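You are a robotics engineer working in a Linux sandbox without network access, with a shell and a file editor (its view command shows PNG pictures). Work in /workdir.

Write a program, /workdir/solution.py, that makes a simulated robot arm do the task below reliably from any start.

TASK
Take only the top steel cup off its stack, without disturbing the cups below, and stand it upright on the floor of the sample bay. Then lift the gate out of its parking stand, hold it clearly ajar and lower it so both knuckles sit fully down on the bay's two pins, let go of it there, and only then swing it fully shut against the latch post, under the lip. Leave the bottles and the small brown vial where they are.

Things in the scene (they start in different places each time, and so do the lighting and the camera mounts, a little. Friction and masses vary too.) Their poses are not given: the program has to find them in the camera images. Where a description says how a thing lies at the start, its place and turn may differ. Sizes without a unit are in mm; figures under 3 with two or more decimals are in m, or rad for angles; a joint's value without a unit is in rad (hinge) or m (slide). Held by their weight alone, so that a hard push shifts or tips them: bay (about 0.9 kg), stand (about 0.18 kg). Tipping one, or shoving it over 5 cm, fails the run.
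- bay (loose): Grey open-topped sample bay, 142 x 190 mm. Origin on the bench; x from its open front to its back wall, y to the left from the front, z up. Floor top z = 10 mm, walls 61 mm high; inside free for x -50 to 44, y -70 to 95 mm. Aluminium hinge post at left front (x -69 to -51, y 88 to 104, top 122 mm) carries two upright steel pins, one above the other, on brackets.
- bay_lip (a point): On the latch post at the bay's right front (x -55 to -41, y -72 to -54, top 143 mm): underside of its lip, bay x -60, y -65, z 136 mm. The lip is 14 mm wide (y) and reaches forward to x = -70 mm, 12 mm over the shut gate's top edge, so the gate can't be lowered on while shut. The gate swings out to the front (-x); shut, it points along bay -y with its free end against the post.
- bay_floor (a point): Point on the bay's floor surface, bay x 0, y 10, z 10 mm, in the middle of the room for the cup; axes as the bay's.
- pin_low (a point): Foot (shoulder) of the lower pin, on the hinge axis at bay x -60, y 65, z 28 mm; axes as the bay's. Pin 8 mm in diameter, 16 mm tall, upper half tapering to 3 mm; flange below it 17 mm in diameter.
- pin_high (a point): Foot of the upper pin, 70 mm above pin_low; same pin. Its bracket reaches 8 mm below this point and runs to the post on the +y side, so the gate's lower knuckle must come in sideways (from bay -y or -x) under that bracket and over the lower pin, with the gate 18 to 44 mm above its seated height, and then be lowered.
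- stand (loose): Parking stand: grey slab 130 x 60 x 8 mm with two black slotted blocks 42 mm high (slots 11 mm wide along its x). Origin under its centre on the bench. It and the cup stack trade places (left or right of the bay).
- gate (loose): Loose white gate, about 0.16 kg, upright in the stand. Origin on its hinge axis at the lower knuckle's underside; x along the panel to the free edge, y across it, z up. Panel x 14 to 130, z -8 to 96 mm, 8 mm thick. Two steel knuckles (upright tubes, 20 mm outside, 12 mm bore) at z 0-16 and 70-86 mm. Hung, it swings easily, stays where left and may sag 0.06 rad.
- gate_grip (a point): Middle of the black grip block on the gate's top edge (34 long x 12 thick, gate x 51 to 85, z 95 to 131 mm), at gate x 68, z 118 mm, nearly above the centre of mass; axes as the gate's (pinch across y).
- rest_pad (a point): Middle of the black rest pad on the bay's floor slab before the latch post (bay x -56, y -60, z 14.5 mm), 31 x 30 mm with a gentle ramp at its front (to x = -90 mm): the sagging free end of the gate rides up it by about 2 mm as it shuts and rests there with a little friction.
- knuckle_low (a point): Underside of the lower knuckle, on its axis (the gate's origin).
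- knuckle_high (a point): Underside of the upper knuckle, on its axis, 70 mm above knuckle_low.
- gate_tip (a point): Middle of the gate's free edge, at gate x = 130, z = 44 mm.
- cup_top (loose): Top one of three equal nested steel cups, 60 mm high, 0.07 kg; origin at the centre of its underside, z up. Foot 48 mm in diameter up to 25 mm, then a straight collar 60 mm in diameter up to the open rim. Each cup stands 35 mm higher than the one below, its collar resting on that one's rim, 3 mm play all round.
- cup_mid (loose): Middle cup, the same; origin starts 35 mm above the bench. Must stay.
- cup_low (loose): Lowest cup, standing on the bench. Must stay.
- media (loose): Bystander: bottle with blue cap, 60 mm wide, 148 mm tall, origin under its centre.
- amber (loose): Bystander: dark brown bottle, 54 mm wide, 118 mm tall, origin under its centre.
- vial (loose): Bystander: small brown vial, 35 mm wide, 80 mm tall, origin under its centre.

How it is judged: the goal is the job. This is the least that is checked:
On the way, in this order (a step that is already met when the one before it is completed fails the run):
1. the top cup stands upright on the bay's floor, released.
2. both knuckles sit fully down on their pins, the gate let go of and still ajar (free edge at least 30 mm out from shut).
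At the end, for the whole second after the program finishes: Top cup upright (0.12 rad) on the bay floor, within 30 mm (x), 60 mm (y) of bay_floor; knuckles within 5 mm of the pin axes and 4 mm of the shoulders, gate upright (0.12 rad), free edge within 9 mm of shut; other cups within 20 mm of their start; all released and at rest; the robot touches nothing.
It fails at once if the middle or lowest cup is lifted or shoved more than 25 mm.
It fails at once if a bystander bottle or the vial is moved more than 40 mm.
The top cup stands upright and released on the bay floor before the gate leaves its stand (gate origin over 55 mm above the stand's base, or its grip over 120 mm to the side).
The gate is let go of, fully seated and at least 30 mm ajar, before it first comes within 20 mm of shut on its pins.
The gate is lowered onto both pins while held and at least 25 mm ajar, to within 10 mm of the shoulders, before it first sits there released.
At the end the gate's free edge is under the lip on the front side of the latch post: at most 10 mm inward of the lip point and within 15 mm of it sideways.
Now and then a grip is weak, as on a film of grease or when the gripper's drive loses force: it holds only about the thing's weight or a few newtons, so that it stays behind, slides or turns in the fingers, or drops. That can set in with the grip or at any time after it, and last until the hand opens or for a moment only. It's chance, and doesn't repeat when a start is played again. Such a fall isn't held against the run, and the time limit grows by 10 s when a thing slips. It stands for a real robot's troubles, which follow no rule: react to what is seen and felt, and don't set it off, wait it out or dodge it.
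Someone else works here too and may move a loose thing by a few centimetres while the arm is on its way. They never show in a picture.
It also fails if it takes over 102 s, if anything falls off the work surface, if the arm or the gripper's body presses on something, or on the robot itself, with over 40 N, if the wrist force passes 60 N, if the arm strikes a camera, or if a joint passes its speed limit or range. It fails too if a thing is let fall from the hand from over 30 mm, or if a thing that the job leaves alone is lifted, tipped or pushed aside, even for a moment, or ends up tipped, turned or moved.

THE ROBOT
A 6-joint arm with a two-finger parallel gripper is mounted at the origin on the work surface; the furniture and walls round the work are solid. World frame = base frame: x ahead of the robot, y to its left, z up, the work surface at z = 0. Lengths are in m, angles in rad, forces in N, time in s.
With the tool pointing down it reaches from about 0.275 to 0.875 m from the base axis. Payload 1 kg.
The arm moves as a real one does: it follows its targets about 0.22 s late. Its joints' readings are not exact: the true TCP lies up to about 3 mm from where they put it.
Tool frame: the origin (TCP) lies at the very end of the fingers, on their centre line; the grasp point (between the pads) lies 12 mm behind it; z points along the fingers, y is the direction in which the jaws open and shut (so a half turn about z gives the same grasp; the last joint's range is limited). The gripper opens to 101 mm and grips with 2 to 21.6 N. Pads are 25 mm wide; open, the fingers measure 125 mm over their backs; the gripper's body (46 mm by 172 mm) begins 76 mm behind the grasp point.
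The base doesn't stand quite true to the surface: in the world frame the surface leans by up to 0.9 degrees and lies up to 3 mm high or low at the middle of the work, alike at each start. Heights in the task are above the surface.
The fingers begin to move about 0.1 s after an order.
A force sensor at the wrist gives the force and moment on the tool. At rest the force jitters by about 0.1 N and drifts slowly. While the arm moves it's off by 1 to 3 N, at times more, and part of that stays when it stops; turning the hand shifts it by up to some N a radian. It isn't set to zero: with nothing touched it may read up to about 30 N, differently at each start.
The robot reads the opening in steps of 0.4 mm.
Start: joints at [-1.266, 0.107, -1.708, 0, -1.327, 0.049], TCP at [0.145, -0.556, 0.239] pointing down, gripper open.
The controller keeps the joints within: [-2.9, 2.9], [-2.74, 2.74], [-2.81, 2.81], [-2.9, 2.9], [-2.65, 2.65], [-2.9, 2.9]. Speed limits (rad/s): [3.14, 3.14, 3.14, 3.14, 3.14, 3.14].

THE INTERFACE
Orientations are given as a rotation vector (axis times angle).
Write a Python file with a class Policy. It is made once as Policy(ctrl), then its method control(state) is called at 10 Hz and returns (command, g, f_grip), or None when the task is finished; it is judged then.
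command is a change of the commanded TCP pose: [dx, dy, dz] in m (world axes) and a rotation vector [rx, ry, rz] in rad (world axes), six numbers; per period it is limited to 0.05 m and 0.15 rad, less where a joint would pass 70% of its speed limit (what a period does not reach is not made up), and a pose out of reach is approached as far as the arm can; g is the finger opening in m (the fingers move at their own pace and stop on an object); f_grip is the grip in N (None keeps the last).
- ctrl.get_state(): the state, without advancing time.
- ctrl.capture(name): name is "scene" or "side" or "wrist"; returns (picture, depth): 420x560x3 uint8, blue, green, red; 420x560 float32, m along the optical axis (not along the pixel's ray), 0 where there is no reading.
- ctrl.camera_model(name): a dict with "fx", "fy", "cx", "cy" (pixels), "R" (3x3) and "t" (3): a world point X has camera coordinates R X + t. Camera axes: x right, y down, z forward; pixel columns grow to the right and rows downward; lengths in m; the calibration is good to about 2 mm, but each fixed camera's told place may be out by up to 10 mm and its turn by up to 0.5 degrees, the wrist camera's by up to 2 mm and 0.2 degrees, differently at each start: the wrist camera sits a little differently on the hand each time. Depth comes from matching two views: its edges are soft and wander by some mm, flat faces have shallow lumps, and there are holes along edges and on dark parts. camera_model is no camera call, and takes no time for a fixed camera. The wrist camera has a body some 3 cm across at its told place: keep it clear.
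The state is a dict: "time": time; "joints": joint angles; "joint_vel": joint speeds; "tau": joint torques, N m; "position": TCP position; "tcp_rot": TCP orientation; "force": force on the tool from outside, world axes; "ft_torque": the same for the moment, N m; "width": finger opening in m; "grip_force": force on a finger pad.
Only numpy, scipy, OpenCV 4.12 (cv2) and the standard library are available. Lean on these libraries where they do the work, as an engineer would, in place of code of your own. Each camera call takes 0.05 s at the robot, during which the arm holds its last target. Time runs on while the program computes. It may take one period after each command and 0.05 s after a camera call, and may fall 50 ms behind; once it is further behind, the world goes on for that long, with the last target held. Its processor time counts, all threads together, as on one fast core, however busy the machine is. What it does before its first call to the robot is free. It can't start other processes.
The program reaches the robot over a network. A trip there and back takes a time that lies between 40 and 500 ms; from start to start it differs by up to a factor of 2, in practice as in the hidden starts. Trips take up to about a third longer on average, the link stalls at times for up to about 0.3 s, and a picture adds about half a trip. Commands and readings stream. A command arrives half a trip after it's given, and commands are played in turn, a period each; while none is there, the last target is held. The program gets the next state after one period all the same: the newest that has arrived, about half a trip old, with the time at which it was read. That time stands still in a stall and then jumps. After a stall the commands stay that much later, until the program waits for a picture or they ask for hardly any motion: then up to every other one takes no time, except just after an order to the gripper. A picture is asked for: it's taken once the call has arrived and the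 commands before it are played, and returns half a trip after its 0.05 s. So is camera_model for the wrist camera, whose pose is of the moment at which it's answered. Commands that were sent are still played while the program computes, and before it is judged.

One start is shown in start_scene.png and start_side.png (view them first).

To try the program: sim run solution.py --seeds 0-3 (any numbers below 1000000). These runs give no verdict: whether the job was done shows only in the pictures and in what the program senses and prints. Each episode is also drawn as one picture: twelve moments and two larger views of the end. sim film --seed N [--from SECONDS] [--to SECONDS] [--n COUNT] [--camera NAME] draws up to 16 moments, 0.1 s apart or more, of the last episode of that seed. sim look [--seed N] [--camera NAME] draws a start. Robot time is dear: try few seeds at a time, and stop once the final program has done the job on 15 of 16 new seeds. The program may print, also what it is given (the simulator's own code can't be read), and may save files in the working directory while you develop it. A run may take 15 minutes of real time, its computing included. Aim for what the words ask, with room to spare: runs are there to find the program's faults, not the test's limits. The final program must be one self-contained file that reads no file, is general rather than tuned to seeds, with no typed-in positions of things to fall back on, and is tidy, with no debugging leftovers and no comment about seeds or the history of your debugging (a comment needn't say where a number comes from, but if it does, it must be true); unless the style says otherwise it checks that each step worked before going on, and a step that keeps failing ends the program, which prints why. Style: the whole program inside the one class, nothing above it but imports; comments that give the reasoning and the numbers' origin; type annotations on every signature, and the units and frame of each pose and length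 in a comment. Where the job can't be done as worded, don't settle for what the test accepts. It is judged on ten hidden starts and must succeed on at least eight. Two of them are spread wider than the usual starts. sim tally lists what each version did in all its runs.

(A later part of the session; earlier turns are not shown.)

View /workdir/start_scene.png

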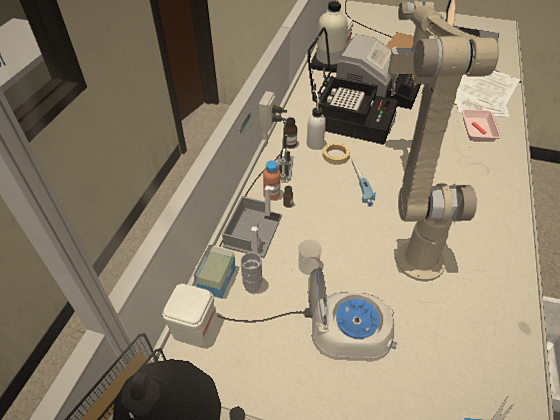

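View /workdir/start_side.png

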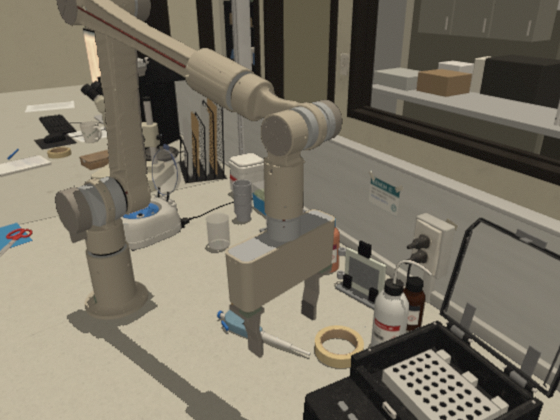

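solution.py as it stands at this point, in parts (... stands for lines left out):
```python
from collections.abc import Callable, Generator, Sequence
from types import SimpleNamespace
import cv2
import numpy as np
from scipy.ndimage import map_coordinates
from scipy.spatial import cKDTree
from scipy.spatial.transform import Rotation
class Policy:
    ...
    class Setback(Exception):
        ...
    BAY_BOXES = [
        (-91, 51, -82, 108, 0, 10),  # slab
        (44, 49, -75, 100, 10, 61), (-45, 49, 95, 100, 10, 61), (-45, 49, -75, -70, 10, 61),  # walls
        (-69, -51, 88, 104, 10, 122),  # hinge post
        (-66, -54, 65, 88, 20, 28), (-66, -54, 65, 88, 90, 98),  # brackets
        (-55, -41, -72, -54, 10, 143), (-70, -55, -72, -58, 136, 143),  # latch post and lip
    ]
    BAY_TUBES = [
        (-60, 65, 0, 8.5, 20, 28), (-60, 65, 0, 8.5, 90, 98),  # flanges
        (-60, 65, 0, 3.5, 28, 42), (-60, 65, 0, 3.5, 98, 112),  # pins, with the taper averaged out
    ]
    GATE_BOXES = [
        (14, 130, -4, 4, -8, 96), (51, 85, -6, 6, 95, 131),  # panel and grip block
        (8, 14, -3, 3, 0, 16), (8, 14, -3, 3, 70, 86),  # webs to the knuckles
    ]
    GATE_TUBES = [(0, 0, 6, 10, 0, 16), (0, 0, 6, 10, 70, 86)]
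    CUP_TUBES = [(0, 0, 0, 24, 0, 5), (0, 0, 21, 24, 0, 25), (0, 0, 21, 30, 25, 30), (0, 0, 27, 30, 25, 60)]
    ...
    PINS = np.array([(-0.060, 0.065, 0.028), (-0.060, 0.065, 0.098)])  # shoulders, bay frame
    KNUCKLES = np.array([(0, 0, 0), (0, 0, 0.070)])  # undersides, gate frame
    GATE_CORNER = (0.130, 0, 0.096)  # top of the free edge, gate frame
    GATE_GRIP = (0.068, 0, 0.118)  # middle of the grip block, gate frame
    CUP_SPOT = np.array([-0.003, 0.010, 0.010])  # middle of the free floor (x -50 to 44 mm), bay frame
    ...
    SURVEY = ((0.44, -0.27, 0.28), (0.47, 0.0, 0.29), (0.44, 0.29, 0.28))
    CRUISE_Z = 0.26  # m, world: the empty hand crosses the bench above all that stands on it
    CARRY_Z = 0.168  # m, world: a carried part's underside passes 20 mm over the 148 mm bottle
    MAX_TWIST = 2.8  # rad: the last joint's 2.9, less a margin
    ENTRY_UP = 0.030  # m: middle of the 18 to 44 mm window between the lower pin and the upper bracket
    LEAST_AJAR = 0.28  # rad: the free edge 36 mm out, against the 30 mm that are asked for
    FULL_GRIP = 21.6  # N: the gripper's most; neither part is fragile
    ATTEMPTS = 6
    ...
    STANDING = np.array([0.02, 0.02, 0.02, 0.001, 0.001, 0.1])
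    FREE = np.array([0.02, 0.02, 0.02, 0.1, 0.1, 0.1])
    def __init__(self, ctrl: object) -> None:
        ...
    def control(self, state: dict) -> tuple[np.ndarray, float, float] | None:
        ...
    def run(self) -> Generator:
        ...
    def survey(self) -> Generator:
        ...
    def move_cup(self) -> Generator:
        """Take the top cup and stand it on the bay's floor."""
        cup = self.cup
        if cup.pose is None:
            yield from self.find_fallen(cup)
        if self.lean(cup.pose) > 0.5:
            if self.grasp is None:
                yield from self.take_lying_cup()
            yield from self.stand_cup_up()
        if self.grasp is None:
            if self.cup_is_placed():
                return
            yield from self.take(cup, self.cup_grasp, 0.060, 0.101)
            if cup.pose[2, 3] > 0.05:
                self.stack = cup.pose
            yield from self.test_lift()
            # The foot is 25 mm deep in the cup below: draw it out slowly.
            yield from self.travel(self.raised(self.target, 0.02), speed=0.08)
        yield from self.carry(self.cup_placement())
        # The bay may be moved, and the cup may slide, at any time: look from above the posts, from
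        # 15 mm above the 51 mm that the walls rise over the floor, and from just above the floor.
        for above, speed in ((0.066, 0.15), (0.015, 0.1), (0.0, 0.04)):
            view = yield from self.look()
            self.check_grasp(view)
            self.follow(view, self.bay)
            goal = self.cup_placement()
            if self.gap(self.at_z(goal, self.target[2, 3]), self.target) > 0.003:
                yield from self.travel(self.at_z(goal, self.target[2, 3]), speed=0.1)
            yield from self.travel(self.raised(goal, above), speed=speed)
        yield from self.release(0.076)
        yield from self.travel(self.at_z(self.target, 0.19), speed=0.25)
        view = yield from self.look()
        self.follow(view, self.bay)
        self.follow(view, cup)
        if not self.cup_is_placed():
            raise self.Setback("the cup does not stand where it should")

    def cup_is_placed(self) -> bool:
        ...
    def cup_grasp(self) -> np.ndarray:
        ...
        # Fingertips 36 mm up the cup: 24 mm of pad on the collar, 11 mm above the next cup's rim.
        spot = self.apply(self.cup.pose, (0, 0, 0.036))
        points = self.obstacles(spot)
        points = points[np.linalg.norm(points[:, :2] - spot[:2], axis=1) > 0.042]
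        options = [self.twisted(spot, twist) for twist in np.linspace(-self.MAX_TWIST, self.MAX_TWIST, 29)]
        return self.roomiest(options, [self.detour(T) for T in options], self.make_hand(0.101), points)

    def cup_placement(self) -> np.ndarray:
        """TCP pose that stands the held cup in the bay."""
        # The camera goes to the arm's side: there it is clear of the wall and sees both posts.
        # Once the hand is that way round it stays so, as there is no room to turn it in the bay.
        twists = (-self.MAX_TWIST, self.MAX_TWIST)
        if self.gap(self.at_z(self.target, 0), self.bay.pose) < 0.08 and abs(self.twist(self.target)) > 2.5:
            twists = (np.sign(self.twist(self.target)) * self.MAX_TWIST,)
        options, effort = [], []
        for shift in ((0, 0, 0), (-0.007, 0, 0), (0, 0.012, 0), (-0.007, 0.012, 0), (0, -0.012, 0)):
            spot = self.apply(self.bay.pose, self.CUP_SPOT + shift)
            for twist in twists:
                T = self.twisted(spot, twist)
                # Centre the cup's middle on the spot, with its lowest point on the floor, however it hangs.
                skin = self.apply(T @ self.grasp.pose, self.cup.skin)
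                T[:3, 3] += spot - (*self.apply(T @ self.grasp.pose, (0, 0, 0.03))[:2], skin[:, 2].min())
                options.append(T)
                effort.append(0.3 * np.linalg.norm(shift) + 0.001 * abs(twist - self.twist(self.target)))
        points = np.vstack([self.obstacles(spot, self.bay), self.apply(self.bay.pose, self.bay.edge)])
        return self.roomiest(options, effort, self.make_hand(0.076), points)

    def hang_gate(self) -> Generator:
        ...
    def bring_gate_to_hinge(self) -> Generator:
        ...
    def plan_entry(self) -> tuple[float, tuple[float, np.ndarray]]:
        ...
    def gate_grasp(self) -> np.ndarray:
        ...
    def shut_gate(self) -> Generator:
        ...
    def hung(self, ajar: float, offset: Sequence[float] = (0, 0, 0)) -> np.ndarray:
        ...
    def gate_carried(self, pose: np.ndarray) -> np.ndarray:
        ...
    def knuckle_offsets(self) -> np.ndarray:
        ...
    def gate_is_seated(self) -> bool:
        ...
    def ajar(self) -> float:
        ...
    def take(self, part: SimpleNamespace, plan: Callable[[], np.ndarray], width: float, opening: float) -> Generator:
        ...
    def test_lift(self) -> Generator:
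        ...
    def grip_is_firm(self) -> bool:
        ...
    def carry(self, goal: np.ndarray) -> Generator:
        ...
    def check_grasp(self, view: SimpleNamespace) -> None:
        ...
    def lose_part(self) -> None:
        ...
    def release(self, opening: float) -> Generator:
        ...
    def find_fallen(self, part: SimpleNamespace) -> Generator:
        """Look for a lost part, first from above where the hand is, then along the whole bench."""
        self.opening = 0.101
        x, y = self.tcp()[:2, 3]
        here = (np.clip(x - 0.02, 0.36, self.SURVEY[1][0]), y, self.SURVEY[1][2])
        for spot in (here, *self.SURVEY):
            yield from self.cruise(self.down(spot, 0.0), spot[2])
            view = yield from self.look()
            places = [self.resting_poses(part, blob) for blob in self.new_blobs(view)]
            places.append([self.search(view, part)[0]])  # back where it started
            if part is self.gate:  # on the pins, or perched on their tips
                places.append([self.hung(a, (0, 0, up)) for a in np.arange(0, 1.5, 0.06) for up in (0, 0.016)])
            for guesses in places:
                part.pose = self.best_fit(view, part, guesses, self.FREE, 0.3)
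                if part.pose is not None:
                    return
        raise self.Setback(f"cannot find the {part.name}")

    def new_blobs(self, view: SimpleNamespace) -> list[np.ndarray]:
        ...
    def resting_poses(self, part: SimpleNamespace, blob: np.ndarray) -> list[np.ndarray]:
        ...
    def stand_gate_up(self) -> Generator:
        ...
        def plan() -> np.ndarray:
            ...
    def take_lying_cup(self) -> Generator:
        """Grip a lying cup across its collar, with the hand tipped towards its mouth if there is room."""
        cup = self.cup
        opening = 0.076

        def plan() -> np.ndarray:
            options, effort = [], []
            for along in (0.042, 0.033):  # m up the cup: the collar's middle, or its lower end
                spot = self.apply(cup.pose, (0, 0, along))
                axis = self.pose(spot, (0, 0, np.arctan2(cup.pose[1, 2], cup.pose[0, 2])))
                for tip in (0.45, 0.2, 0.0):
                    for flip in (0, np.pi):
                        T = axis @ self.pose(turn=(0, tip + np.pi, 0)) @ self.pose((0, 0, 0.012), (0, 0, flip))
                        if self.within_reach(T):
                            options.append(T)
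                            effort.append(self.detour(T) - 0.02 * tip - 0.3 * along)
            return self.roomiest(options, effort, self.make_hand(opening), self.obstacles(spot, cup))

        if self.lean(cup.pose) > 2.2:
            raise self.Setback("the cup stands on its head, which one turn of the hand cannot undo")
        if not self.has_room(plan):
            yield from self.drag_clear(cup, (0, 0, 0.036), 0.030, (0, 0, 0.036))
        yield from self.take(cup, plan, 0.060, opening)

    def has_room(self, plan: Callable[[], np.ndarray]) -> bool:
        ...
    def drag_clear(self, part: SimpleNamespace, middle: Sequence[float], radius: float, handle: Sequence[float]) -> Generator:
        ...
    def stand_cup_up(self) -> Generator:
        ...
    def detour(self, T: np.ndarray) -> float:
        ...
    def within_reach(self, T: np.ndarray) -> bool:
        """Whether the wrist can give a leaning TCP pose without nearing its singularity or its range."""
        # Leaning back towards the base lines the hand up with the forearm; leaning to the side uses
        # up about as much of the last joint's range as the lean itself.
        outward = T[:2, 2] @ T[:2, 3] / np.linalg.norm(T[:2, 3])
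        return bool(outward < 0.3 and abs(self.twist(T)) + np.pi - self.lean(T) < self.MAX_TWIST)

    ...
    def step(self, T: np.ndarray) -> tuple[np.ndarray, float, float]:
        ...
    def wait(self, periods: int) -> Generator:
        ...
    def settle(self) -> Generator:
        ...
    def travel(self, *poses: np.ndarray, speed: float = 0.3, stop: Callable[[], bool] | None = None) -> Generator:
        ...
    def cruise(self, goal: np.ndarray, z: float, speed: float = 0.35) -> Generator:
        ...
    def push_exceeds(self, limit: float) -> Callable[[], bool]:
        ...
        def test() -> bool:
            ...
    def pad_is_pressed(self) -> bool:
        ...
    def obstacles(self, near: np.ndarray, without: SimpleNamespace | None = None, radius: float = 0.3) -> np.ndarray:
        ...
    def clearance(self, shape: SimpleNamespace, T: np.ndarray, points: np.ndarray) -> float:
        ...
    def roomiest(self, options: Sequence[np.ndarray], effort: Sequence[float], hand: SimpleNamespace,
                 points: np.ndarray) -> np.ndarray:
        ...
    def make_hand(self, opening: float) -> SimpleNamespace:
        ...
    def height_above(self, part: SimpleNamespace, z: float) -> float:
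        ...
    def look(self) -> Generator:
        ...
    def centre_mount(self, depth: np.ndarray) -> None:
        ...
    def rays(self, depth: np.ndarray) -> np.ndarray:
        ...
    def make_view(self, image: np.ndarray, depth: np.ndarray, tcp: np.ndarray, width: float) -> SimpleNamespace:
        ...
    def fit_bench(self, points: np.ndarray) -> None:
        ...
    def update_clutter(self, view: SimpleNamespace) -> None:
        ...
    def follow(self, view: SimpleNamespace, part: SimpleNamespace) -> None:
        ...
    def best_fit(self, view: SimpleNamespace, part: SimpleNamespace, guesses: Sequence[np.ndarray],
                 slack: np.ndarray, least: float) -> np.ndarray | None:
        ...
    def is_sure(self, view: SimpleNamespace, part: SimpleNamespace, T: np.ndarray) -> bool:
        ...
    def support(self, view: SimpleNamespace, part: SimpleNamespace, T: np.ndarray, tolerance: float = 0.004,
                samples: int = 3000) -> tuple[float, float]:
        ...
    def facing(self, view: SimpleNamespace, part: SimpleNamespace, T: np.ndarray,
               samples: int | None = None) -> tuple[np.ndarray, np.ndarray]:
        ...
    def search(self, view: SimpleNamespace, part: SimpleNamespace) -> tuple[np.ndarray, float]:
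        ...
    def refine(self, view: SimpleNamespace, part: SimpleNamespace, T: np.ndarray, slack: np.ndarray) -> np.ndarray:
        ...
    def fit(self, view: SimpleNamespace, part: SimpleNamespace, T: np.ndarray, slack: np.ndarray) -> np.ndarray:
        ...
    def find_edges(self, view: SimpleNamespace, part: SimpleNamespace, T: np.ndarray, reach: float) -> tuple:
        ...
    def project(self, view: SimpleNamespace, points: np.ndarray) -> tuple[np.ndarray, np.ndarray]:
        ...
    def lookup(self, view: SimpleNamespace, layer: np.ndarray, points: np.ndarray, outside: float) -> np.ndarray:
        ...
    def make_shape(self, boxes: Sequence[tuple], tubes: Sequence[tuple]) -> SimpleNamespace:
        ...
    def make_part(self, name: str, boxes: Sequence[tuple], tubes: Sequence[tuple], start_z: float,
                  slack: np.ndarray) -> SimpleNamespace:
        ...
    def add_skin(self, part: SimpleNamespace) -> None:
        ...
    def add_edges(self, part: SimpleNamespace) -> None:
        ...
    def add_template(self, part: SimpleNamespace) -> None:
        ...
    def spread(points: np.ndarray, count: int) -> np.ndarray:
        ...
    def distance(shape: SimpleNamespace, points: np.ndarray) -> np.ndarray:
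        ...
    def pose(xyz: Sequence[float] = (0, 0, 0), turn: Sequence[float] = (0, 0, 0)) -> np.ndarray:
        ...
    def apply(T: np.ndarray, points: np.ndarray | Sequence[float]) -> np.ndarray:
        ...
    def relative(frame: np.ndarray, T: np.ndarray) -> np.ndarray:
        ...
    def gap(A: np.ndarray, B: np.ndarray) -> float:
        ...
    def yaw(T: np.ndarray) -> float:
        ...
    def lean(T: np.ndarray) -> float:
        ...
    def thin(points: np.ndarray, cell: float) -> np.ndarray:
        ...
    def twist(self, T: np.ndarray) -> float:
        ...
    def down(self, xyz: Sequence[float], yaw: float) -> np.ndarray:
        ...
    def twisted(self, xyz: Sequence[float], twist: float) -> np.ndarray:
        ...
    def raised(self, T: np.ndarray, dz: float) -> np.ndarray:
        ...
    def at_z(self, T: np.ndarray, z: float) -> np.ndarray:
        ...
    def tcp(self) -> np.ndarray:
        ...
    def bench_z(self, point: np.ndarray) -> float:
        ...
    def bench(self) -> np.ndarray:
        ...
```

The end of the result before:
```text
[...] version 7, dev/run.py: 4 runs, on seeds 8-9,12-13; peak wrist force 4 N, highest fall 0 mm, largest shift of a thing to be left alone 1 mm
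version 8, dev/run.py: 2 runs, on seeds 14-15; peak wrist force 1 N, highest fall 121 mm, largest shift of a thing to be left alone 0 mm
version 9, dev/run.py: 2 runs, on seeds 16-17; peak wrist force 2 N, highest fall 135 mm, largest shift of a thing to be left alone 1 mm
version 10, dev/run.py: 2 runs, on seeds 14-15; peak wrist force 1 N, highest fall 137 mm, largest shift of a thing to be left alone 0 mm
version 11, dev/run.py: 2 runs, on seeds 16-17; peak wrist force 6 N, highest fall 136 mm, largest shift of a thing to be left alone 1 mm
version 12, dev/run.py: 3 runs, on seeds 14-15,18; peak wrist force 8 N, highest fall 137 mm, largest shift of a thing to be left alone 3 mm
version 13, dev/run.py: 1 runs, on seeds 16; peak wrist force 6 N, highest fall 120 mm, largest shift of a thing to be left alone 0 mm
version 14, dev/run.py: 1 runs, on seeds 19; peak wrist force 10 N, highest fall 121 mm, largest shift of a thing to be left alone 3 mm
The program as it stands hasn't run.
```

```bash
cd /workdir; sed -n 720,778p solution.py; echo ......; sed -n 1000,1193p solution.py
```

```bash
cd /workdir; cat dev/rp.py; cat data/r2796191.txt; ls -t data | head -20; ls
```

```text

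    def cruise(self, goal: np.ndarray, z: float, speed: float = 0.35) -> Generator:
        """Go to the TCP pose `goal`; unless it is close by, at world height `z` m and away from the wall."""
        path = []
        if self.gap(goal, self.at_z(self.target, goal[2, 3])) > 0.02 or abs(self.twist(goal) - self.twist(self.target)) > 0.3:
            path = [self.at_z(T, z) for T in (self.target, self.target, goal, goal)]
            for T in path[1:3]:  # the hand sweeps a circle of 0.09 m radius when it turns
                T[0, 3] = min(T[0, 3], self.wall_x - 0.12)
        yield from self.travel(*path, goal, speed=speed)

    def push_exceeds(self, limit: float) -> Callable[[], bool]:
        """A test for the wrist force having changed by `limit` N from now; motion alone adds up to 3 N."""
        start = self.state["force"]

        def test() -> bool:
            return bool(np.linalg.norm(self.state["force"] - start) > limit)
        return test

    def pad_is_pressed(self) -> bool:
        """Whether a pad feels more than the hinge's and rest pad's friction, which read about 0.1 N."""
        return self.state["grip_force"] > 0.45

    # ---------------------------------------------------------------- keeping clear

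    def obstacles(self, near: np.ndarray, without: SimpleNamespace | None = None, radius: float = 0.3) -> np.ndarray:
        """Clutter and wall points (m, world) within `radius` m of `near`, less those of one part."""
        points = self.clutter
        if without is not None:
            points = points[self.distance(without, self.apply(np.linalg.inv(without.pose), points)) > 0.012]
        y, z = np.mgrid[-0.6:0.6:0.008, 0.05:0.32:0.02].reshape(2, -1)  # the wall measured 0.31 m high
        points = np.vstack([points, np.c_[np.full(len(y), self.wall_x), y, z]])
        return points[np.linalg.norm(points[:, :2] - near[:2], axis=1) < radius]

    def clearance(self, shape: SimpleNamespace, T: np.ndarray, points: np.ndarray) -> float:
        """Distance (m) from a shape at pose T to `points`, ignoring two stray ones; 30 mm counts as free."""
        local = self.apply(np.linalg.inv(T), points)
        local = local[((local > shape.lo - 0.03) & (local < shape.hi + 0.03)).all(1)]
        return float(np.sort(np.r_[self.distance(shape, local), [0.03] * 3])[2])

    def roomiest(self, options: Sequence[np.ndarray], effort: Sequence[float], hand: SimpleNamespace,
                 points: np.ndarray) -> np.ndarray:
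        """The TCP pose with the most clearance, less its `effort` (m of clearance it is worth to avoid it)."""
        room = np.array([self.clearance(hand, T, points) for T in options])
        if not (room > 0).any():
            raise self.Setback("there is no room for the hand")
        return options[int(np.argmax(np.where(room > 0, room - effort, -np.inf)))]

    def make_hand(self, opening: float) -> SimpleNamespace:
        """The hand `opening` m open, in the tool frame, drawn out backwards to cover its approach."""
        half = opening * 500  # mm
        return self.make_shape([
            (-13, 13, half, half + 14, -330, 0), (-13, 13, -half - 14, -half, -330, 0),  # fingers
            (-14, 14, -half - 38, half + 38, -330, -68),  # their slides, read off wrist pictures
            (-23, 23, -86, 86, -330, -88),  # body
            (0, 86, -36, 0, -330, -130),  # camera, told at (69, -18, -148) mm
            (0, 45, -25, 5, -330, -60),  # the camera's line of sight to the fingertips
            (-60, 60, -60, 60, -330, -200),  # wrist
        ], [])

......
        how many pixels that way each was found, and a pixel's size there (m).
        """
        upper = part.face @ T[2, :3] > 0.5
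        edge = part.edge[upper]
        world = self.apply(T, edge)
        pixel, z = self.project(view, world)
        sight = edge - self.relative(T, view.camera)[:3, 3]
        across = np.cross(np.cross(part.outward[upper], part.face[upper]), sight)
        across /= np.linalg.norm(across, axis=1, keepdims=True)
        way = (self.project(view, self.apply(T, edge + 1e-4 * across))[0] - pixel) / 1e-4
        size = 1 / np.linalg.norm(way, axis=1)
        in_depth = reach > 4  # that far off, the colour picture has too many other edges
        steps = np.arange(-reach, reach + 0.01, 1 if in_depth else 0.25)
        u, v = (pixel[:, None] + steps[:, None] * (way * size[:, None])[:, None]).transpose(2, 0, 1)
        if in_depth:  # where the depth leaves the face's own and falls away
            behind = map_coordinates(view.filled, [v, u], order=0) - z[:, None]
            strength = ((abs(behind[:, :-1]) <= 0.005) & (behind[:, 1:] > 0.005)).astype(float)
            steps = steps[:-1]
        else:
            profile = map_coordinates(view.grey, [v, u], order=1, mode="nearest")
            visible = self.lookup(view, view.nearest, world, 0.0) > z - 0.006
            strength = abs(profile[:, 4:] - profile[:, :-4]) * visible[:, None]
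            steps = steps[2:-2]
        shift = steps[np.argmax(strength * np.exp(-0.5 * (steps / reach) ** 2), axis=1)]
        found = (abs(shift) < steps[-1]) & (strength.max(1) > 0.04)
        return edge[found], across[found], shift[found], size[found]

    def project(self, view: SimpleNamespace, points: np.ndarray) -> tuple[np.ndarray, np.ndarray]:
        """Pixels (column, row) and depths (m) of world points."""
        local = self.apply(np.linalg.inv(view.camera), points)
        focal, centre = (self.lens["fx"], self.lens["fy"]), (self.lens["cx"], self.lens["cy"])
        return local[..., :2] / np.maximum(local[..., 2:], 0.01) * focal + centre, local[..., 2]

    def lookup(self, view: SimpleNamespace, layer: np.ndarray, points: np.ndarray, outside: float) -> np.ndarray:
        """A per-pixel layer's values at world points; `outside` for those out of the picture."""
        pixel = np.rint(self.project(view, points)[0]).astype(int)
        u, v = np.clip(pixel[..., 0], 0, layer.shape[1] - 1), np.clip(pixel[..., 1], 0, layer.shape[0] - 1)
        return np.where((u == pixel[..., 0]) & (v == pixel[..., 1]), layer[v, u], outside)

    # ---------------------------------------------------------------- models

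    def make_shape(self, boxes: Sequence[tuple], tubes: Sequence[tuple]) -> SimpleNamespace:
        """A shape in m, with its bounds `lo` and `hi`, from tables in mm."""
        shape = SimpleNamespace(boxes=np.reshape(boxes, (-1, 6)) / 1000, tubes=np.reshape(tubes, (-1, 6)) / 1000)
        bounds = np.array([*shape.boxes, *[(x - r, x + r, y - r, y + r, z0, z1) for x, y, _, r, z0, z1 in shape.tubes]])
        shape.lo, shape.hi = bounds[:, ::2].min(0), bounds[:, 1::2].max(0)
        return shape

    def make_part(self, name: str, boxes: Sequence[tuple], tubes: Sequence[tuple], start_z: float,
                  slack: np.ndarray) -> SimpleNamespace:
        """A shape with the samples by which it is seen; its origin starts `start_z` m above the bench."""
        part = self.make_shape(boxes, tubes)
        part.name, part.start_z, part.slack, part.pose = name, start_z, slack, None
        self.add_skin(part)
        self.add_edges(part)
        self.add_template(part)
        return part

    def add_skin(self, part: SimpleNamespace) -> None:
        """Sample the surface about every 1.5 mm, in random order, with normals (part's frame)."""
        axes = [np.arange(lo - 0.001, hi + 0.002, 0.0015) for lo, hi in zip(part.lo, part.hi)]
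        grid = np.stack(np.meshgrid(*axes), -1).reshape(-1, 3)
        grid = np.random.default_rng(0).permutation(grid[abs(self.distance(part, grid)) < 0.00076])
        slope = np.stack([self.distance(part, grid + e) - self.distance(part, grid - e) for e in 1e-5 * np.eye(3)], 1)
        length = np.linalg.norm(slope, axis=1, keepdims=True)
        normal = slope / np.maximum(length, 1e-12)
        skin = grid - self.distance(part, grid)[:, None] * normal
        exposed = (length[:, 0] > 1.5e-5) & (self.distance(part, skin + 0.001 * normal) > 0.0005)
        part.skin, part.normal = skin[exposed], normal[exposed]

    def add_edges(self, part: SimpleNamespace) -> None:
        """Sample the rims of the faces that can be uppermost: points, ways out and faces' normals (part's frame)."""
        x, y, z = np.eye(3)
        rims = []
        for box in part.boxes:
            middle, half = (box[1::2] + box[::2]) / 2, (box[1::2] - box[::2]) / 2
            for face, side in ((z, y), (y, z), (-y, z)):
                for out, along in ((x, side), (-x, side), (side, x), (-side, x)):
                    # Every 2 mm; but the bay's long low rims, which matter least, get 16 samples at most.
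                    count = int(np.clip(half @ along / 0.001, 3, 50 if box[5] > 0.09 else 16))
                    rims += [(middle + half * (face + out + s * along), out, face) for s in np.linspace(-1, 1, count + 2)[1:-1]]
        ring = [np.cos(a) * x + np.sin(a) * y for a in np.linspace(0, 2 * np.pi, 24, endpoint=False)]
        for cx, cy, inner, outer, _, top in part.tubes:
            for radius, sign in ((inner, -1), (outer, 1)):
                if radius > 0.005:  # a tapered pin has no rim
                    rims += [((cx, cy, top) + radius * out, sign * out, z) for out in ring]
        edge, outward, face = np.transpose(rims, (1, 0, 2))
        # A rim shows only where there is air beside it and over it.
        shows = ((self.distance(part, edge + 0.0015 * outward - 0.0005 * face) > 0.001)
                 & (self.distance(part, edge - 0.001 * outward + 0.001 * face) > 0.0005))
        part.edge, part.outward, part.face = edge[shows], outward[shows], face[shows]

    def add_template(self, part: SimpleNamespace) -> None:
        """Sample top faces and the air 8 to 12 mm beside them (m; part's x and y, height at its start)."""
        axes = [np.arange(lo - pad + 0.001, hi + pad, 0.002) for lo, hi, pad in zip(part.lo, part.hi, (0.02, 0.02, 0))]
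        grid = np.stack(np.meshgrid(*axes, indexing="ij"), -1)
        inside = self.distance(part, grid.reshape(-1, 3)).reshape(grid.shape[:3]) < 1e-4
        top = np.max(inside * (grid[..., 2] + 0.001 + part.start_z), axis=-1)
        next_to, near, far = (cv2.dilate(top, cv2.getStructuringElement(cv2.MORPH_ELLIPSE, (n, n))) for n in (3, 9, 13))
        xy = grid[:, :, 0, :2]
        tops = np.dstack([xy, top])[(top > 0) & (top > next_to - 0.003)]
        highest = tops[tops[:, 2] > top.max() - 0.001]
        part.summit = highest[np.argmin(np.linalg.norm(highest - highest.mean(0), axis=1))]
        part.tops, part.air = self.spread(tops, 48), self.spread(np.dstack([xy, far])[far > near + 0.007], 32)

    @staticmethod
    def spread(points: np.ndarray, count: int) -> np.ndarray:
        """Choose points about evenly among their heights, so that small high faces count as large ones do."""
        _, level, sizes = np.unique(np.round(points[:, 2] / 0.012), return_inverse=True, return_counts=True)
        chance = sizes[level] ** -0.8
        return np.random.default_rng(0).choice(points, count, replace=False, p=chance / chance.sum())

    @staticmethod
    def distance(shape: SimpleNamespace, points: np.ndarray) -> np.ndarray:
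        """Signed distance (m, negative inside) from a shape to points in its frame."""
        x, y, z = points.T
        solids = [(np.maximum(x0 - x, x - x1), np.maximum(y0 - y, y - y1), np.maximum(z0 - z, z - z1))
                  for x0, x1, y0, y1, z0, z1 in shape.boxes]
        for cx, cy, inner, outer, z0, z1 in shape.tubes:
            r = np.hypot(x - cx, y - cy)
            solids.append((np.maximum(inner - r, r - outer) if inner else r - outer, np.maximum(z0 - z, z - z1)))
        return np.min([np.linalg.norm(np.maximum(excess, 0), axis=0) + np.minimum(np.max(excess, axis=0), 0)
                       for excess in solids], axis=0)

    # ---------------------------------------------------------------- geometry

    @staticmethod
    def pose(xyz: Sequence[float] = (0, 0, 0), turn: Sequence[float] = (0, 0, 0)) -> np.ndarray:
        """Pose from a position (m) and a rotation vector (rad)."""
        T = np.eye(4)
        T[:3, :3], T[:3, 3] = Rotation.from_rotvec(turn).as_matrix(), xyz
        return T

    @staticmethod
    def apply(T: np.ndarray, points: np.ndarray | Sequence[float]) -> np.ndarray:
        """Carry points (m) from T's own frame into the frame that T is given in."""
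        return np.asarray(points) @ T[:3, :3].T + T[:3, 3]

    @staticmethod
    def relative(frame: np.ndarray, T: np.ndarray) -> np.ndarray:
        """Pose T as seen from the pose `frame`."""
        return np.linalg.inv(frame) @ T

    @staticmethod
    def gap(A: np.ndarray, B: np.ndarray) -> float:
        """Distance (m) between two poses' origins."""
        return float(np.linalg.norm(A[:3, 3] - B[:3, 3]))

    @staticmethod
    def yaw(T: np.ndarray) -> float:
        """Heading (rad) of a pose's x axis."""
        return float(np.arctan2(T[1, 0], T[0, 0]))

    @staticmethod
    def lean(T: np.ndarray) -> float:
        """Angle (rad) of a pose's z axis from straight up."""
        return float(np.arccos(np.clip(T[2, 2], -1, 1)))

    @staticmethod
    def thin(points: np.ndarray, cell: float) -> np.ndarray:
        """Keep the first point in each cube of `cell` m."""
        return points[np.unique(np.rint(points / cell).astype(np.int64) @ (1, 1 << 20, 1 << 40), return_index=True)[1]]

    def twist(self, T: np.ndarray) -> float:
        """A TCP pose's heading (rad) from the arm's bearing: with the hand down, minus the last joint's angle."""
        return (self.yaw(T) - np.arctan2(T[1, 3], T[0, 3]) + np.pi) % (2 * np.pi) - np.pi

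    def down(self, xyz: Sequence[float], yaw: float) -> np.ndarray:
        """TCP pose at `xyz` (m, world), pointing down, with the camera's side at heading `yaw` rad."""
        return self.pose(xyz, (0, 0, yaw)) @ self.pose(turn=(np.pi, 0, 0))

    def twisted(self, xyz: Sequence[float], twist: float) -> np.ndarray:
        """The same, with the heading counted from the arm's bearing."""
        return self.down(xyz, np.arctan2(xyz[1], xyz[0]) + twist)

    def raised(self, T: np.ndarray, dz: float) -> np.ndarray:
        """Pose T, `dz` m higher."""
        return self.pose((0, 0, dz)) @ T

    def at_z(self, T: np.ndarray, z: float) -> np.ndarray:
        """Pose T, moved to world height `z` m."""
        return self.raised(T, z - T[2, 3])

    def tcp(self) -> np.ndarray:
        """The TCP's pose as last read."""
        return self.pose(self.state["position"], self.state["tcp_rot"])

    def bench_z(self, point: np.ndarray) -> float:
        """World height (m) of the bench under a world point."""
        return float(self.plane @ (point[0], point[1], 1))

    def bench(self) -> np.ndarray:
        """Pose of the frame that lies in the bench's surface under the base, as last measured."""
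        return self.pose((0, 0, self.plane[2]), (self.plane[1], -self.plane[0], 0))
```

```text
from u import *
import sys,time
sys.path.insert(0,'..')
from solution import Policy
S=Policy(None)
def load(n):
    global log,pics,fits
    log,pics,fits=pickle.load(open(f'../data/r{n}.pkl','rb'));S.plane=None;S.clutter=np.zeros((0,3));return log,pics,fits
def view(p):
    S.lens=p['lens'];S.mount=p['mount'];S.state=p['state']
    for q in (S.bay,S.gate,S.cup): q.pose=p['poses'][q.name]
    return S.make_view(p['image'],p['depth'],p['tcp'],p['state']['width'])
def mapimg(P):
    a,_=top(P,np.zeros((len(P),3),np.uint8),x0=.15,x1=.7,y0=-.6,y1=.6,r=.004,lo=0,hi=.3);return cv2.resize(a,None,fx=5,fy=5,interpolation=0)
4.0 [0] search bay 0.34 [ 0.498  0.003 -0.   ] 0.0
4.0 [0] search gate 0.62 [ 0.49  -0.238  0.016] -1.2
4.0 [0] search cup 0.12 [ 0.299 -0.53   0.071] -0.94
6.2 [1] search bay 0.75 [0.505 0.002 0.001] -0.05
6.2 [1] search gate 0.22 [ 0.616 -0.275  0.016] 1.73
6.2 [1] search cup 0.46 [0.4   0.232 0.072] -3.14
8.5 [2] search bay 0.08 [0.209 0.594 0.004] 2.09
8.5 [2] search gate 0.4 [0.657 0.371 0.017] 3.09
8.5 [2] search cup 0.83 [0.407 0.234 0.072] -2.46
8.5 [2] room 30.0 twist -0.6 wall 0.6522
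8.5 [2] room 30.0 twist -0.6 wall 0.6522
10.6 [3] follow cup sup [0.81 0.98] shift [-1.3  0.6 -0.3] lean 0.005  w 100.6 pad 0.0
10.6 [3] room 30.0 twist -0.6 wall 0.6522
12.1 [4] follow cup sup [0.79 0.98] shift [0.6 0.  0.1] lean 0.011  w 100.6 pad 0.0
12.1 [4] room 30.0 twist -0.6 wall 0.6522
14.2 [5] held cup sup [0.77 0.98] shift [ 0.5 -0.3  0.5] lean 0.013  w 58.4 pad 21.6
14.6 [5] room 13.0 twist -2.8 wall 0.6522
20.7 [6] search cup 0.02 [ 0.315 -0.11   0.072] -0.37
20.7 [6] best_fit cup 26 None
20.7 [6] best_fit cup 26 None
20.7 [6] best_fit cup 26 None
20.7 [6] best_fit cup 1 None
23.6 [7] search cup 0.21 [ 0.305 -0.532  0.071] -1.99
23.6 [7] best_fit cup 26 None
23.6 [7] best_fit cup 26 None
23.6 [7] best_fit cup 1 None
26.0 [8] search cup 0.1 [0.671 0.25  0.07 ] 2.72
26.0 [8] best_fit cup 26 None
26.0 [8] best_fit cup 26 (array([0.456, 0.14 , 0.001]), array([-0.01,  0.  ,  1.  ]), array([0.57, 0.91]))
26.0 [8] room 26.9 twist 1.0 wall 0.6522
26.0 [8] room 26.9 twist 1.0 wall 0.6522
29.4 [9] follow cup sup [0.79 0.97] shift [3.4 1.3 0. ] lean 0.013  w 100.6 pad 0.0
29.4 [9] room 25.0 twist 1.0 wall 0.6522
30.9 [10] follow cup sup [0.78 0.98] shift [0.8 0.5 0. ] lean 0.015  w 100.6 pad 0.0
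30.9 [10] room 23.9 twist 1.0 wall 0.6522
33.0 [11] held cup sup [0.76 0.97] shift [0.4 0.4 0.4] lean 0.017  w 59.6 pad 21.6
r2818589.txt
r2818589.pkl
r2810019.txt
r2810019.pkl
r2800632.txt
r2800632.pkl
r2796191.txt
r2796191.pkl
r2783415.txt
r2783415.pkl
r2779619.txt
r2779619.pkl
r2774828.txt
r2774828.pkl
r2773993.txt
r2773993.pkl
r2754071.txt
r2754071.pkl
r2753961.txt
r2753961.pkl
data
dev
pics
solution.py
start_scene.png
start_side.png
```

```bash
cd /workdir/dev; cat u.py | head -30; cat show.py; cat ../data/r2783415.txt | tail -30; cat > b0.py <<'E'
from rp import *
log,pics,fits=load(2796191)
from types import SimpleNamespace
for i,p in enumerate(pics):
    v=view(p)
    S.grasp=None
    if i in (5,11): S.grasp=SimpleNamespace(part=S.cup,width=.06,opening=.1,pose=S.relative(p['tcp'],S.raised(S.cup.pose,.015)))
    S.update_clutter(v)
S.wall_x=.6522
S.target=log[-1][1]
print(S.bay.pose)
old=S.roomiest
def rm(options,effort,hand,points):
    for T in options:
        l=S.apply(np.linalg.inv(T),points); d=S.distance(hand,l); k=np.argsort(d)[:4]
        print(round(S.clearance(hand,T,points),4),points[k].round(3).tolist())
    return old(options,effort,hand,points)
S.roomiest=rm
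try: S.cup_placement()
except Exception as e: print(e)
cv2.imwrite('../pics/a.png',mapimg(S.clutter))
E
python3 b0.py
```

```text
import numpy as np, cv2, pickle
from scipy.spatial.transform import Rotation as Ro
np.set_printoptions(precision=4,suppress=True,linewidth=160)
def cloud(dep,m):
    v,u=np.mgrid[:dep.shape[0],:dep.shape[1]]
    P=np.stack([(u-m['cx'])/m['fx']*dep,(v-m['cy'])/m['fy']*dep,dep],-1)
    return (P-m['t'])@m['R']
def col(a,lo,hi,mask=None):
    im=cv2.applyColorMap((np.clip((a-lo)/(hi-lo),0,1)*255).astype(np.uint8),cv2.COLORMAP_TURBO)
    if mask is not None: im[~mask]=0
    return im
def top(P,img,x0=.1,x1=.85,y0=-.7,y1=.6,r=.002,lo=-.01,hi=.2):
    H=int((x1-x0)/r);W=int((y1-y0)/r)
    i=((x1-P[:,0])/r).astype(int);j=((y1-P[:,1])/r).astype(int)
    k=(i>=0)&(i<H)&(j>=0)&(j<W)&(P[:,2]<.45)
    o=np.argsort(P[k,2]);i=i[k][o];j=j[k][o]
    Z=np.full((H,W),-1.);Z[i,j]=P[k,2][o];C=np.zeros((H,W,3),np.uint8);C[i,j]=img[k][o]
    return col(Z,lo,hi,Z>-1),C
from u import *
import sys
log,pics,fits=pickle.load(open(f'../data/r{sys.argv[1]}.pkl','rb'))
idx=[int(a) for a in sys.argv[2].split(',')] if len(sys.argv)>2 and sys.argv[2]!='all' else range(len(pics))
z=float(sys.argv[3]) if len(sys.argv)>3 else 1
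crop=[int(a) for a in sys.argv[4].split(',')] if len(sys.argv)>4 else (0,0,560,420)
out=[]
for i in idx:
    p=pics[i];o=cv2.resize(cv2.convertScaleAbs(p['image'],alpha=1.5),None,fx=z,fy=z,interpolation=2);m=p['lens'];C=np.linalg.inv(p['tcp']@p['mount'])
    for k,(j,e,T0,T,*_) in enumerate([f for f in fits if f[0]==i%len(pics)]):
        M=C@T;c=e@M[:3,:3].T+M[:3,3];uv=c[:,:2]/c[:,2:]*[m['fx'],m['fy']]+[m['cx'],m['cy']]
        for q in uv: cv2.circle(o,tuple(np.rint((q+.5)*z-.5).astype(int).tolist()),1 if z>1.5 else 0,[(0,0,255),(255,0,0),(0,200,0)][k%3],-1)
    o=o[int(crop[1]*z):int(crop[3]*z),int(crop[0]*z):int(crop[2]*z)].copy()
    cv2.putText(o,f"{i} t={p['state']['time']:.1f}",(5,20),0,.6,(0,255,255),2);out.append(o)
n=max(1,min(len(out),int(2300//out[0].shape[1])))
while len(out)%n: out.append(out[0]*0)
cv2.imwrite('../pics/a.png',np.vstack([np.hstack(out[i:i+n]) for i in range(0,len(out),n)]))
40.9 [13] best_fit gate 45 None
43.2 [14] search gate 0.33 [ 0.632 -0.263  0.016] 2.3
43.2 [14] best_fit gate 175 (array([ 0.45 , -0.004,  0.011]), array([-0.74,  0.67,  0.  ]), array([0.91, 0.99]))
43.2 [14] room 18.9 twist -0.82 wall 0.6551
43.2 [14] room 18.9 twist -0.82 wall 0.6551
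43.2 [14] room 18.9 twist -0.82 wall 0.6551
46.4 [15] follow gate sup [0.9  0.97] shift [ 2.2  3.2 -1. ] lean 1.571  w 49.9 pad 0.0
46.4 [15] room 15.8 twist -0.83 wall 0.6551
48.2 [16] follow gate sup [0.74 0.91] shift [-3.9 -3.4 -0.2] lean 1.562  w 49.9 pad 0.0
48.2 [16] room 10.5 twist -0.97 wall 0.6551
49.5 [17] follow gate sup [0.75 0.95] shift [0.8 0.2 0.4] lean 1.568  w 49.9 pad 0.0
49.5 [17] room 13.3 twist -0.92 wall 0.6551
50.6 [18] follow gate sup [0.74 0.93] shift [-1.1 -1.  -0.2] lean 1.563  w 49.9 pad 0.0
50.6 [18] room 12.7 twist -0.94 wall 0.6551
57.5 [19] held gate sup [0.9  0.98] shift [ 9.7 -9.6 -8. ] lean 0.167  w 33.7 pad 21.59
58.1 [19] entry (0.33, (0.33, array([-0.03,  0.  ,  0.03]))) 0.028 0.03
60.8 [20] held gate sup [0.84 0.95] shift [ 1.3 -0.9 -0. ] lean 0.01  w 33.7 pad 21.6
60.8 [20] follow bay sup [0.71 1.  ] shift [ 1.4  1.5 -0.3] lean 0.008  w 33.7 pad 21.6
60.8 [20] entry (0.55, (0.55, array([-0.03,  0.  ,  0.03]))) 0.03 0.03
63.4 [21] held gate sup [0.86 0.96] shift [-0. -0. -0.] lean 0.007 kn [[-29.8, -0.0, 30.2], [-29.9, -0.1, 30.2]] out 93.9 w 33.7 pad 21.6
63.4 [21] follow bay sup [0.65 0.99] shift [ 0.6  0.1 -0.3] lean 0.007  w 33.7 pad 21.6
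65.0 [22] held gate sup [0.84 0.96] shift [-0.  0.  0.] lean 0.007 kn [[-0.1, 0.1, 30.1], [-0.1, 0.0, 30.1]] out 71.6 w 33.7 pad 21.6
65.0 [22] follow bay sup [0.7 1. ] shift [ 0.2 -0.6  0.3] lean 0.007  w 33.7 pad 21.6
67.2 [23] held gate sup [0.88 0.98] shift [-0.   0.1 -0.2] lean 0.006 kn [[0.0, 0.1, 0.3], [-0.0, 0.1, 0.3]] out 71.5 w 33.7 pad 21.59
67.2 [23] follow bay sup [0.68 1.  ] shift [ 0.3  0.1 -0.5] lean 0.006  w 33.7 pad 21.59
68.5 [24] follow gate sup [0.89 0.98] shift [ 1.6  1.7 -0.6] lean 0.057 kn [[1.2, 2.0, 0.1], [-0.6, -1.7, 0.0]] out 71.8 w 56.1 pad 0.0
74.8 [25] follow bay sup [0.47 1.  ] shift [-1.1  0.7  0.6] lean 0.007  w 56.1 pad 0.09
74.8 [25] follow gate sup [0.64 0.96] shift [-0.3  2.8  0.1] lean 0.048 kn [[0.5, 2.1, -0.1], [1.2, -1.4, -0.2]] out 2.1 w 56.1 pad 0.09
79.0 [26] follow bay sup [0.67 1.  ] shift [-0.  -0.3  0.1] lean 0.006  w 56.1 pad 0.0
79.0 [26] follow gate sup [0.58 0.95] shift [ 0.5 -1.1 -0.1] lean 0.038 kn [[1.2, 1.4, -0.4], [0.1, -1.3, -0.5]] out 2.0 w 56.1 pad 0.0
[[ 0.999   0.045   0.0079  0.5049]
 [-0.045   0.999  -0.0003  0.004 ]
 [-0.0079 -0.      1.      0.0008]
 [ 0.      0.      0.      1.    ]]
-0.0035 [[0.521, -0.03, 0.058], [0.523, -0.023, 0.059], [0.523, -0.03, 0.06], [0.523, -0.02, 0.056]]
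-0.0052 [[0.462, -0.056, 0.144], [0.462, -0.054, 0.144], [0.462, -0.052, 0.144], [0.462, -0.058, 0.144]]
-0.0007 [[0.521, -0.02, 0.062], [0.521, -0.03, 0.058], [0.523, -0.03, 0.06], [0.523, -0.023, 0.059]]
-0.0092 [[0.462, -0.054, 0.144], [0.462, -0.052, 0.144], [0.463, -0.05, 0.144], [0.461, -0.048, 0.144]]
-0.0036 [[0.523, -0.013, 0.054], [0.521, -0.013, 0.062], [0.523, -0.011, 0.057], [0.521, -0.02, 0.062]]
-0.0029 [[0.463, -0.048, 0.142], [0.463, -0.048, 0.139], [0.461, -0.048, 0.144], [0.461, -0.048, 0.144]]
-0.0034 [[0.519, -0.011, 0.06], [0.521, -0.013, 0.062], [0.523, -0.013, 0.054], [0.523, -0.011, 0.057]]
-0.0046 [[0.463, -0.048, 0.142], [0.461, -0.048, 0.144], [0.461, -0.048, 0.144], [0.459, -0.048, 0.144]]
-0.0018 [[0.521, -0.039, 0.061], [0.521, -0.035, 0.059], [0.521, -0.044, 0.06], [0.523, -0.03, 0.06]]
-0.0065 [[0.462, -0.064, 0.144], [0.462, -0.066, 0.142], [0.462, -0.062, 0.144], [0.462, -0.06, 0.144]]
there is no room for the hand
```

```bash
cd /workdir/dev; python3 show.py 2796191 6,7,8,9,11 1
```

View /workdir/pics/a.png

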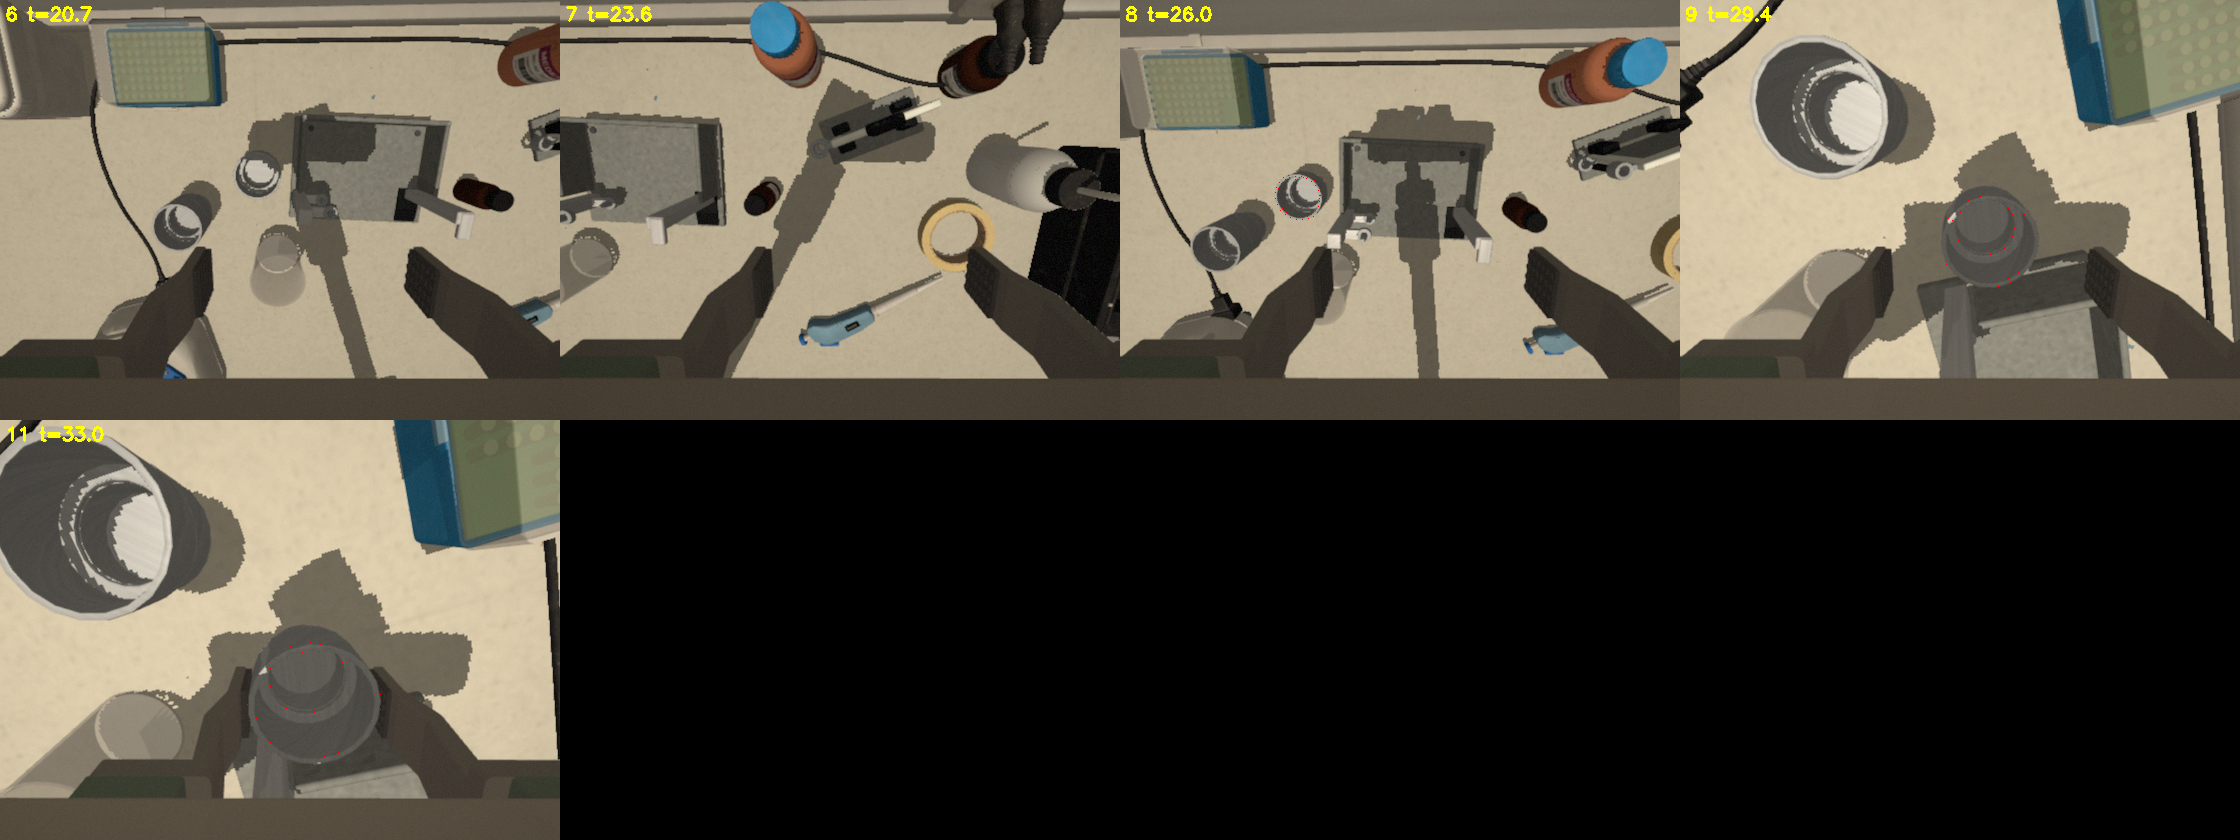

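```bash
cd /workdir; cp solution.py dev/sol_v14.py; python3 - <<'E'
s=open('solution.py').read()
def rep(a,b):
    global s
    assert s.count(a)==1,(s.count(a),a)
    s=s.replace(a,b)
rep('''        yield from self.carry(self.cup_placement())
''','''        yield from self.carry(self.cup_placement(doubt=0.06))
''')
rep('''    def cup_placement(self) -> np.ndarray:
        """TCP pose that stands the held cup in the bay."""
''','''    def cup_placement(self, doubt: float = 0.012) -> np.ndarray:
        """TCP pose that stands the held cup in the bay, which may be `doubt` m from where it was measured."""
''')
rep('''np.vstack([self.obstacles(spot, self.bay), self.apply''','''np.vstack([self.obstacles(spot, self.bay, doubt=doubt), self.apply''')
rep('''    def obstacles(self, near: np.ndarray, without: SimpleNamespace | None = None, radius: float = 0.3) -> np.ndarray:
        """Clutter and wall points (m, world) within `radius` m of `near`, less those of one part."""
''','''    def obstacles(self, near: np.ndarray, without: SimpleNamespace | None = None, radius: float = 0.3,
                  doubt: float = 0.012) -> np.ndarray:
        """Clutter and wall points (m, world) within `radius` m of `near`, less those within `doubt` m of a part."""
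''')
rep('''self.apply(np.linalg.inv(without.pose), points)) > 0.012]''','''self.apply(np.linalg.inv(without.pose), points)) > doubt]''')
rep('''            places = [self.resting_poses(part, blob) for blob in self.new_blobs(view)]
''','''            if self.lookup(view, view.depth, self.apply(self.bay.pose, self.bay.edge), -1.0).min() >= 0:
                self.follow(view, self.bay)  # wholly in the picture; if it was moved, it would pass for a new thing
            places = [self.resting_poses(part, blob) for blob in self.new_blobs(view)]
''')
rep('''        """Grip a lying cup across its collar, with the hand tipped towards its mouth if there is room."""
''','''        """Grip a lying cup across its collar, with the hand tipped towards its mouth if there is room.

        The camera goes on the mouth's side, so that it is uppermost when the hand leans over.
        """
''')
rep('''                axis = self.pose(spot, (0, 0, np.arctan2(cup.pose[1, 2], cup.pose[0, 2])))
                for tip in (0.45, 0.2, 0.0):
                    for flip in (0, np.pi):
                        T = axis @ self.pose(turn=(0, tip + np.pi, 0)) @ self.pose((0, 0, 0.012), (0, 0, flip))
                        if self.within_reach(T):
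                            options.append(T)
                            effort.append(self.detour(T) - 0.02 * tip - 0.3 * along)
''','''                upright = self.down(spot, np.arctan2(cup.pose[1, 2], cup.pose[0, 2]))
                for tip in (0.45, 0.2, 0.0):
                    T = upright @ self.pose(turn=(0, -tip, 0)) @ self.pose((0, 0, 0.012))
                    if self.within_reach(T):
                        options.append(T)
                        effort.append(-0.02 * tip - 0.3 * along)
''')
rep('''        """Whether the wrist can give a leaning TCP pose without nearing its singularity or its range."""
''','''        """Whether the wrist can give a leaning TCP pose, clear of its singularity and over the surveyed bench."""
''')
rep('''        return bool(outward < 0.3 and abs(self.twist(T)) + np.pi - self.lean(T) < self.MAX_TWIST)
''','''        wrist = self.apply(T, (0, 0, -0.3))  # m, world
        surveyed = abs(wrist[1]) < max(0.33, abs(T[1, 3]) + 0.01)
        return bool(surveyed and outward < 0.3 and abs(self.twist(T)) + np.pi - self.lean(T) < self.MAX_TWIST)
''')
open('solution.py','w').write(s)
E
cd dev; cat > b1.py <<'E'
from rp import *
T=S.down((0,0,0),0)@S.pose(turn=(0,-.45,0)); print(T[:3,0],T[:3,2])
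E
python3 b1.py; for f in 2773993 2774828 2779619; do echo == $f; tail -12 ../data/r$f.txt; done
```

```text
[ 0.9004 -0.     -0.435 ] [-0.435  -0.     -0.9004]
== 2773993
56.0 [20] search cup 0.1 [0.672 0.247 0.069] 2.67
56.0 [20] best_fit cup 53 None
58.5 [21] search cup 0.15 [0.237 0.318 0.073] 0.42
58.5 [21] best_fit cup 53 None
59.9 [22] search cup 0.16 [0.239 0.299 0.073] -0.47
59.9 [22] best_fit cup 79 None
63.2 [23] search cup 0.21 [ 0.317 -0.533  0.07 ] -1.52
63.2 [23] best_fit cup 27 None
65.8 [24] search cup 0.1 [0.672 0.243 0.069] 2.67
65.8 [24] best_fit cup 53 None
68.2 [25] search cup 0.14 [0.234 0.321 0.073] 0.52
68.2 [25] best_fit cup 53 None
== 2774828
57.9 [20] search cup 0.1 [0.672 0.256 0.069] 2.88
57.9 [20] best_fit cup 27 None
60.6 [21] search cup 0.15 [0.239 0.31  0.072] -0.21
60.6 [21] best_fit cup 27 None
62.2 [22] search cup 0.17 [0.231 0.333 0.072] 0.21
62.2 [22] best_fit cup 53 None
65.6 [23] search cup 0.19 [ 0.318 -0.529  0.069] -1.83
65.6 [23] best_fit cup 27 None
68.3 [24] search cup 0.1 [0.673 0.221 0.069] 2.72
68.3 [24] best_fit cup 53 None
71.0 [25] search cup 0.14 [0.252 0.303 0.072] -0.84
71.0 [25] best_fit cup 27 None
== 2779619
25.4 [9] follow cup sup [0.74 0.94] shift [ 0.4 -0.3 -1. ] lean 0.009  w 75.9 pad 0.0
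25.4 [9] gate room 30.0
25.4 [9] gate room 30.0
31.0 [10] follow gate sup [0.6  0.95] shift [0.3 1.8 1.1] lean 0.011  w 60.0 pad 0.0
31.0 [10] gate room 30.0
32.4 [11] follow gate sup [0.62 0.92] shift [ 0.7 -0.4 -0.5] lean 0.007  w 60.0 pad 0.0
32.4 [11] gate room 30.0
34.4 [12] held gate sup [0.59 0.94] shift [ 0.3 -0.5  0.4] lean 0.006  w 12.0 pad 21.58
34.9 [12] entry (0.55, (0.55, array([-0.03,  0.  ,  0.03]))) 0.03 0.03
38.6 [13] best_fit gate 45 None
40.9 [14] search gate 0.32 [ 0.602 -0.249  0.018] 2.15
40.9 [14] best_fit gate 175 (array([0.462, 0.041, 0.012]), array([-0.85,  0.52,  0.  ]), array([0.91, 0.99]))
```

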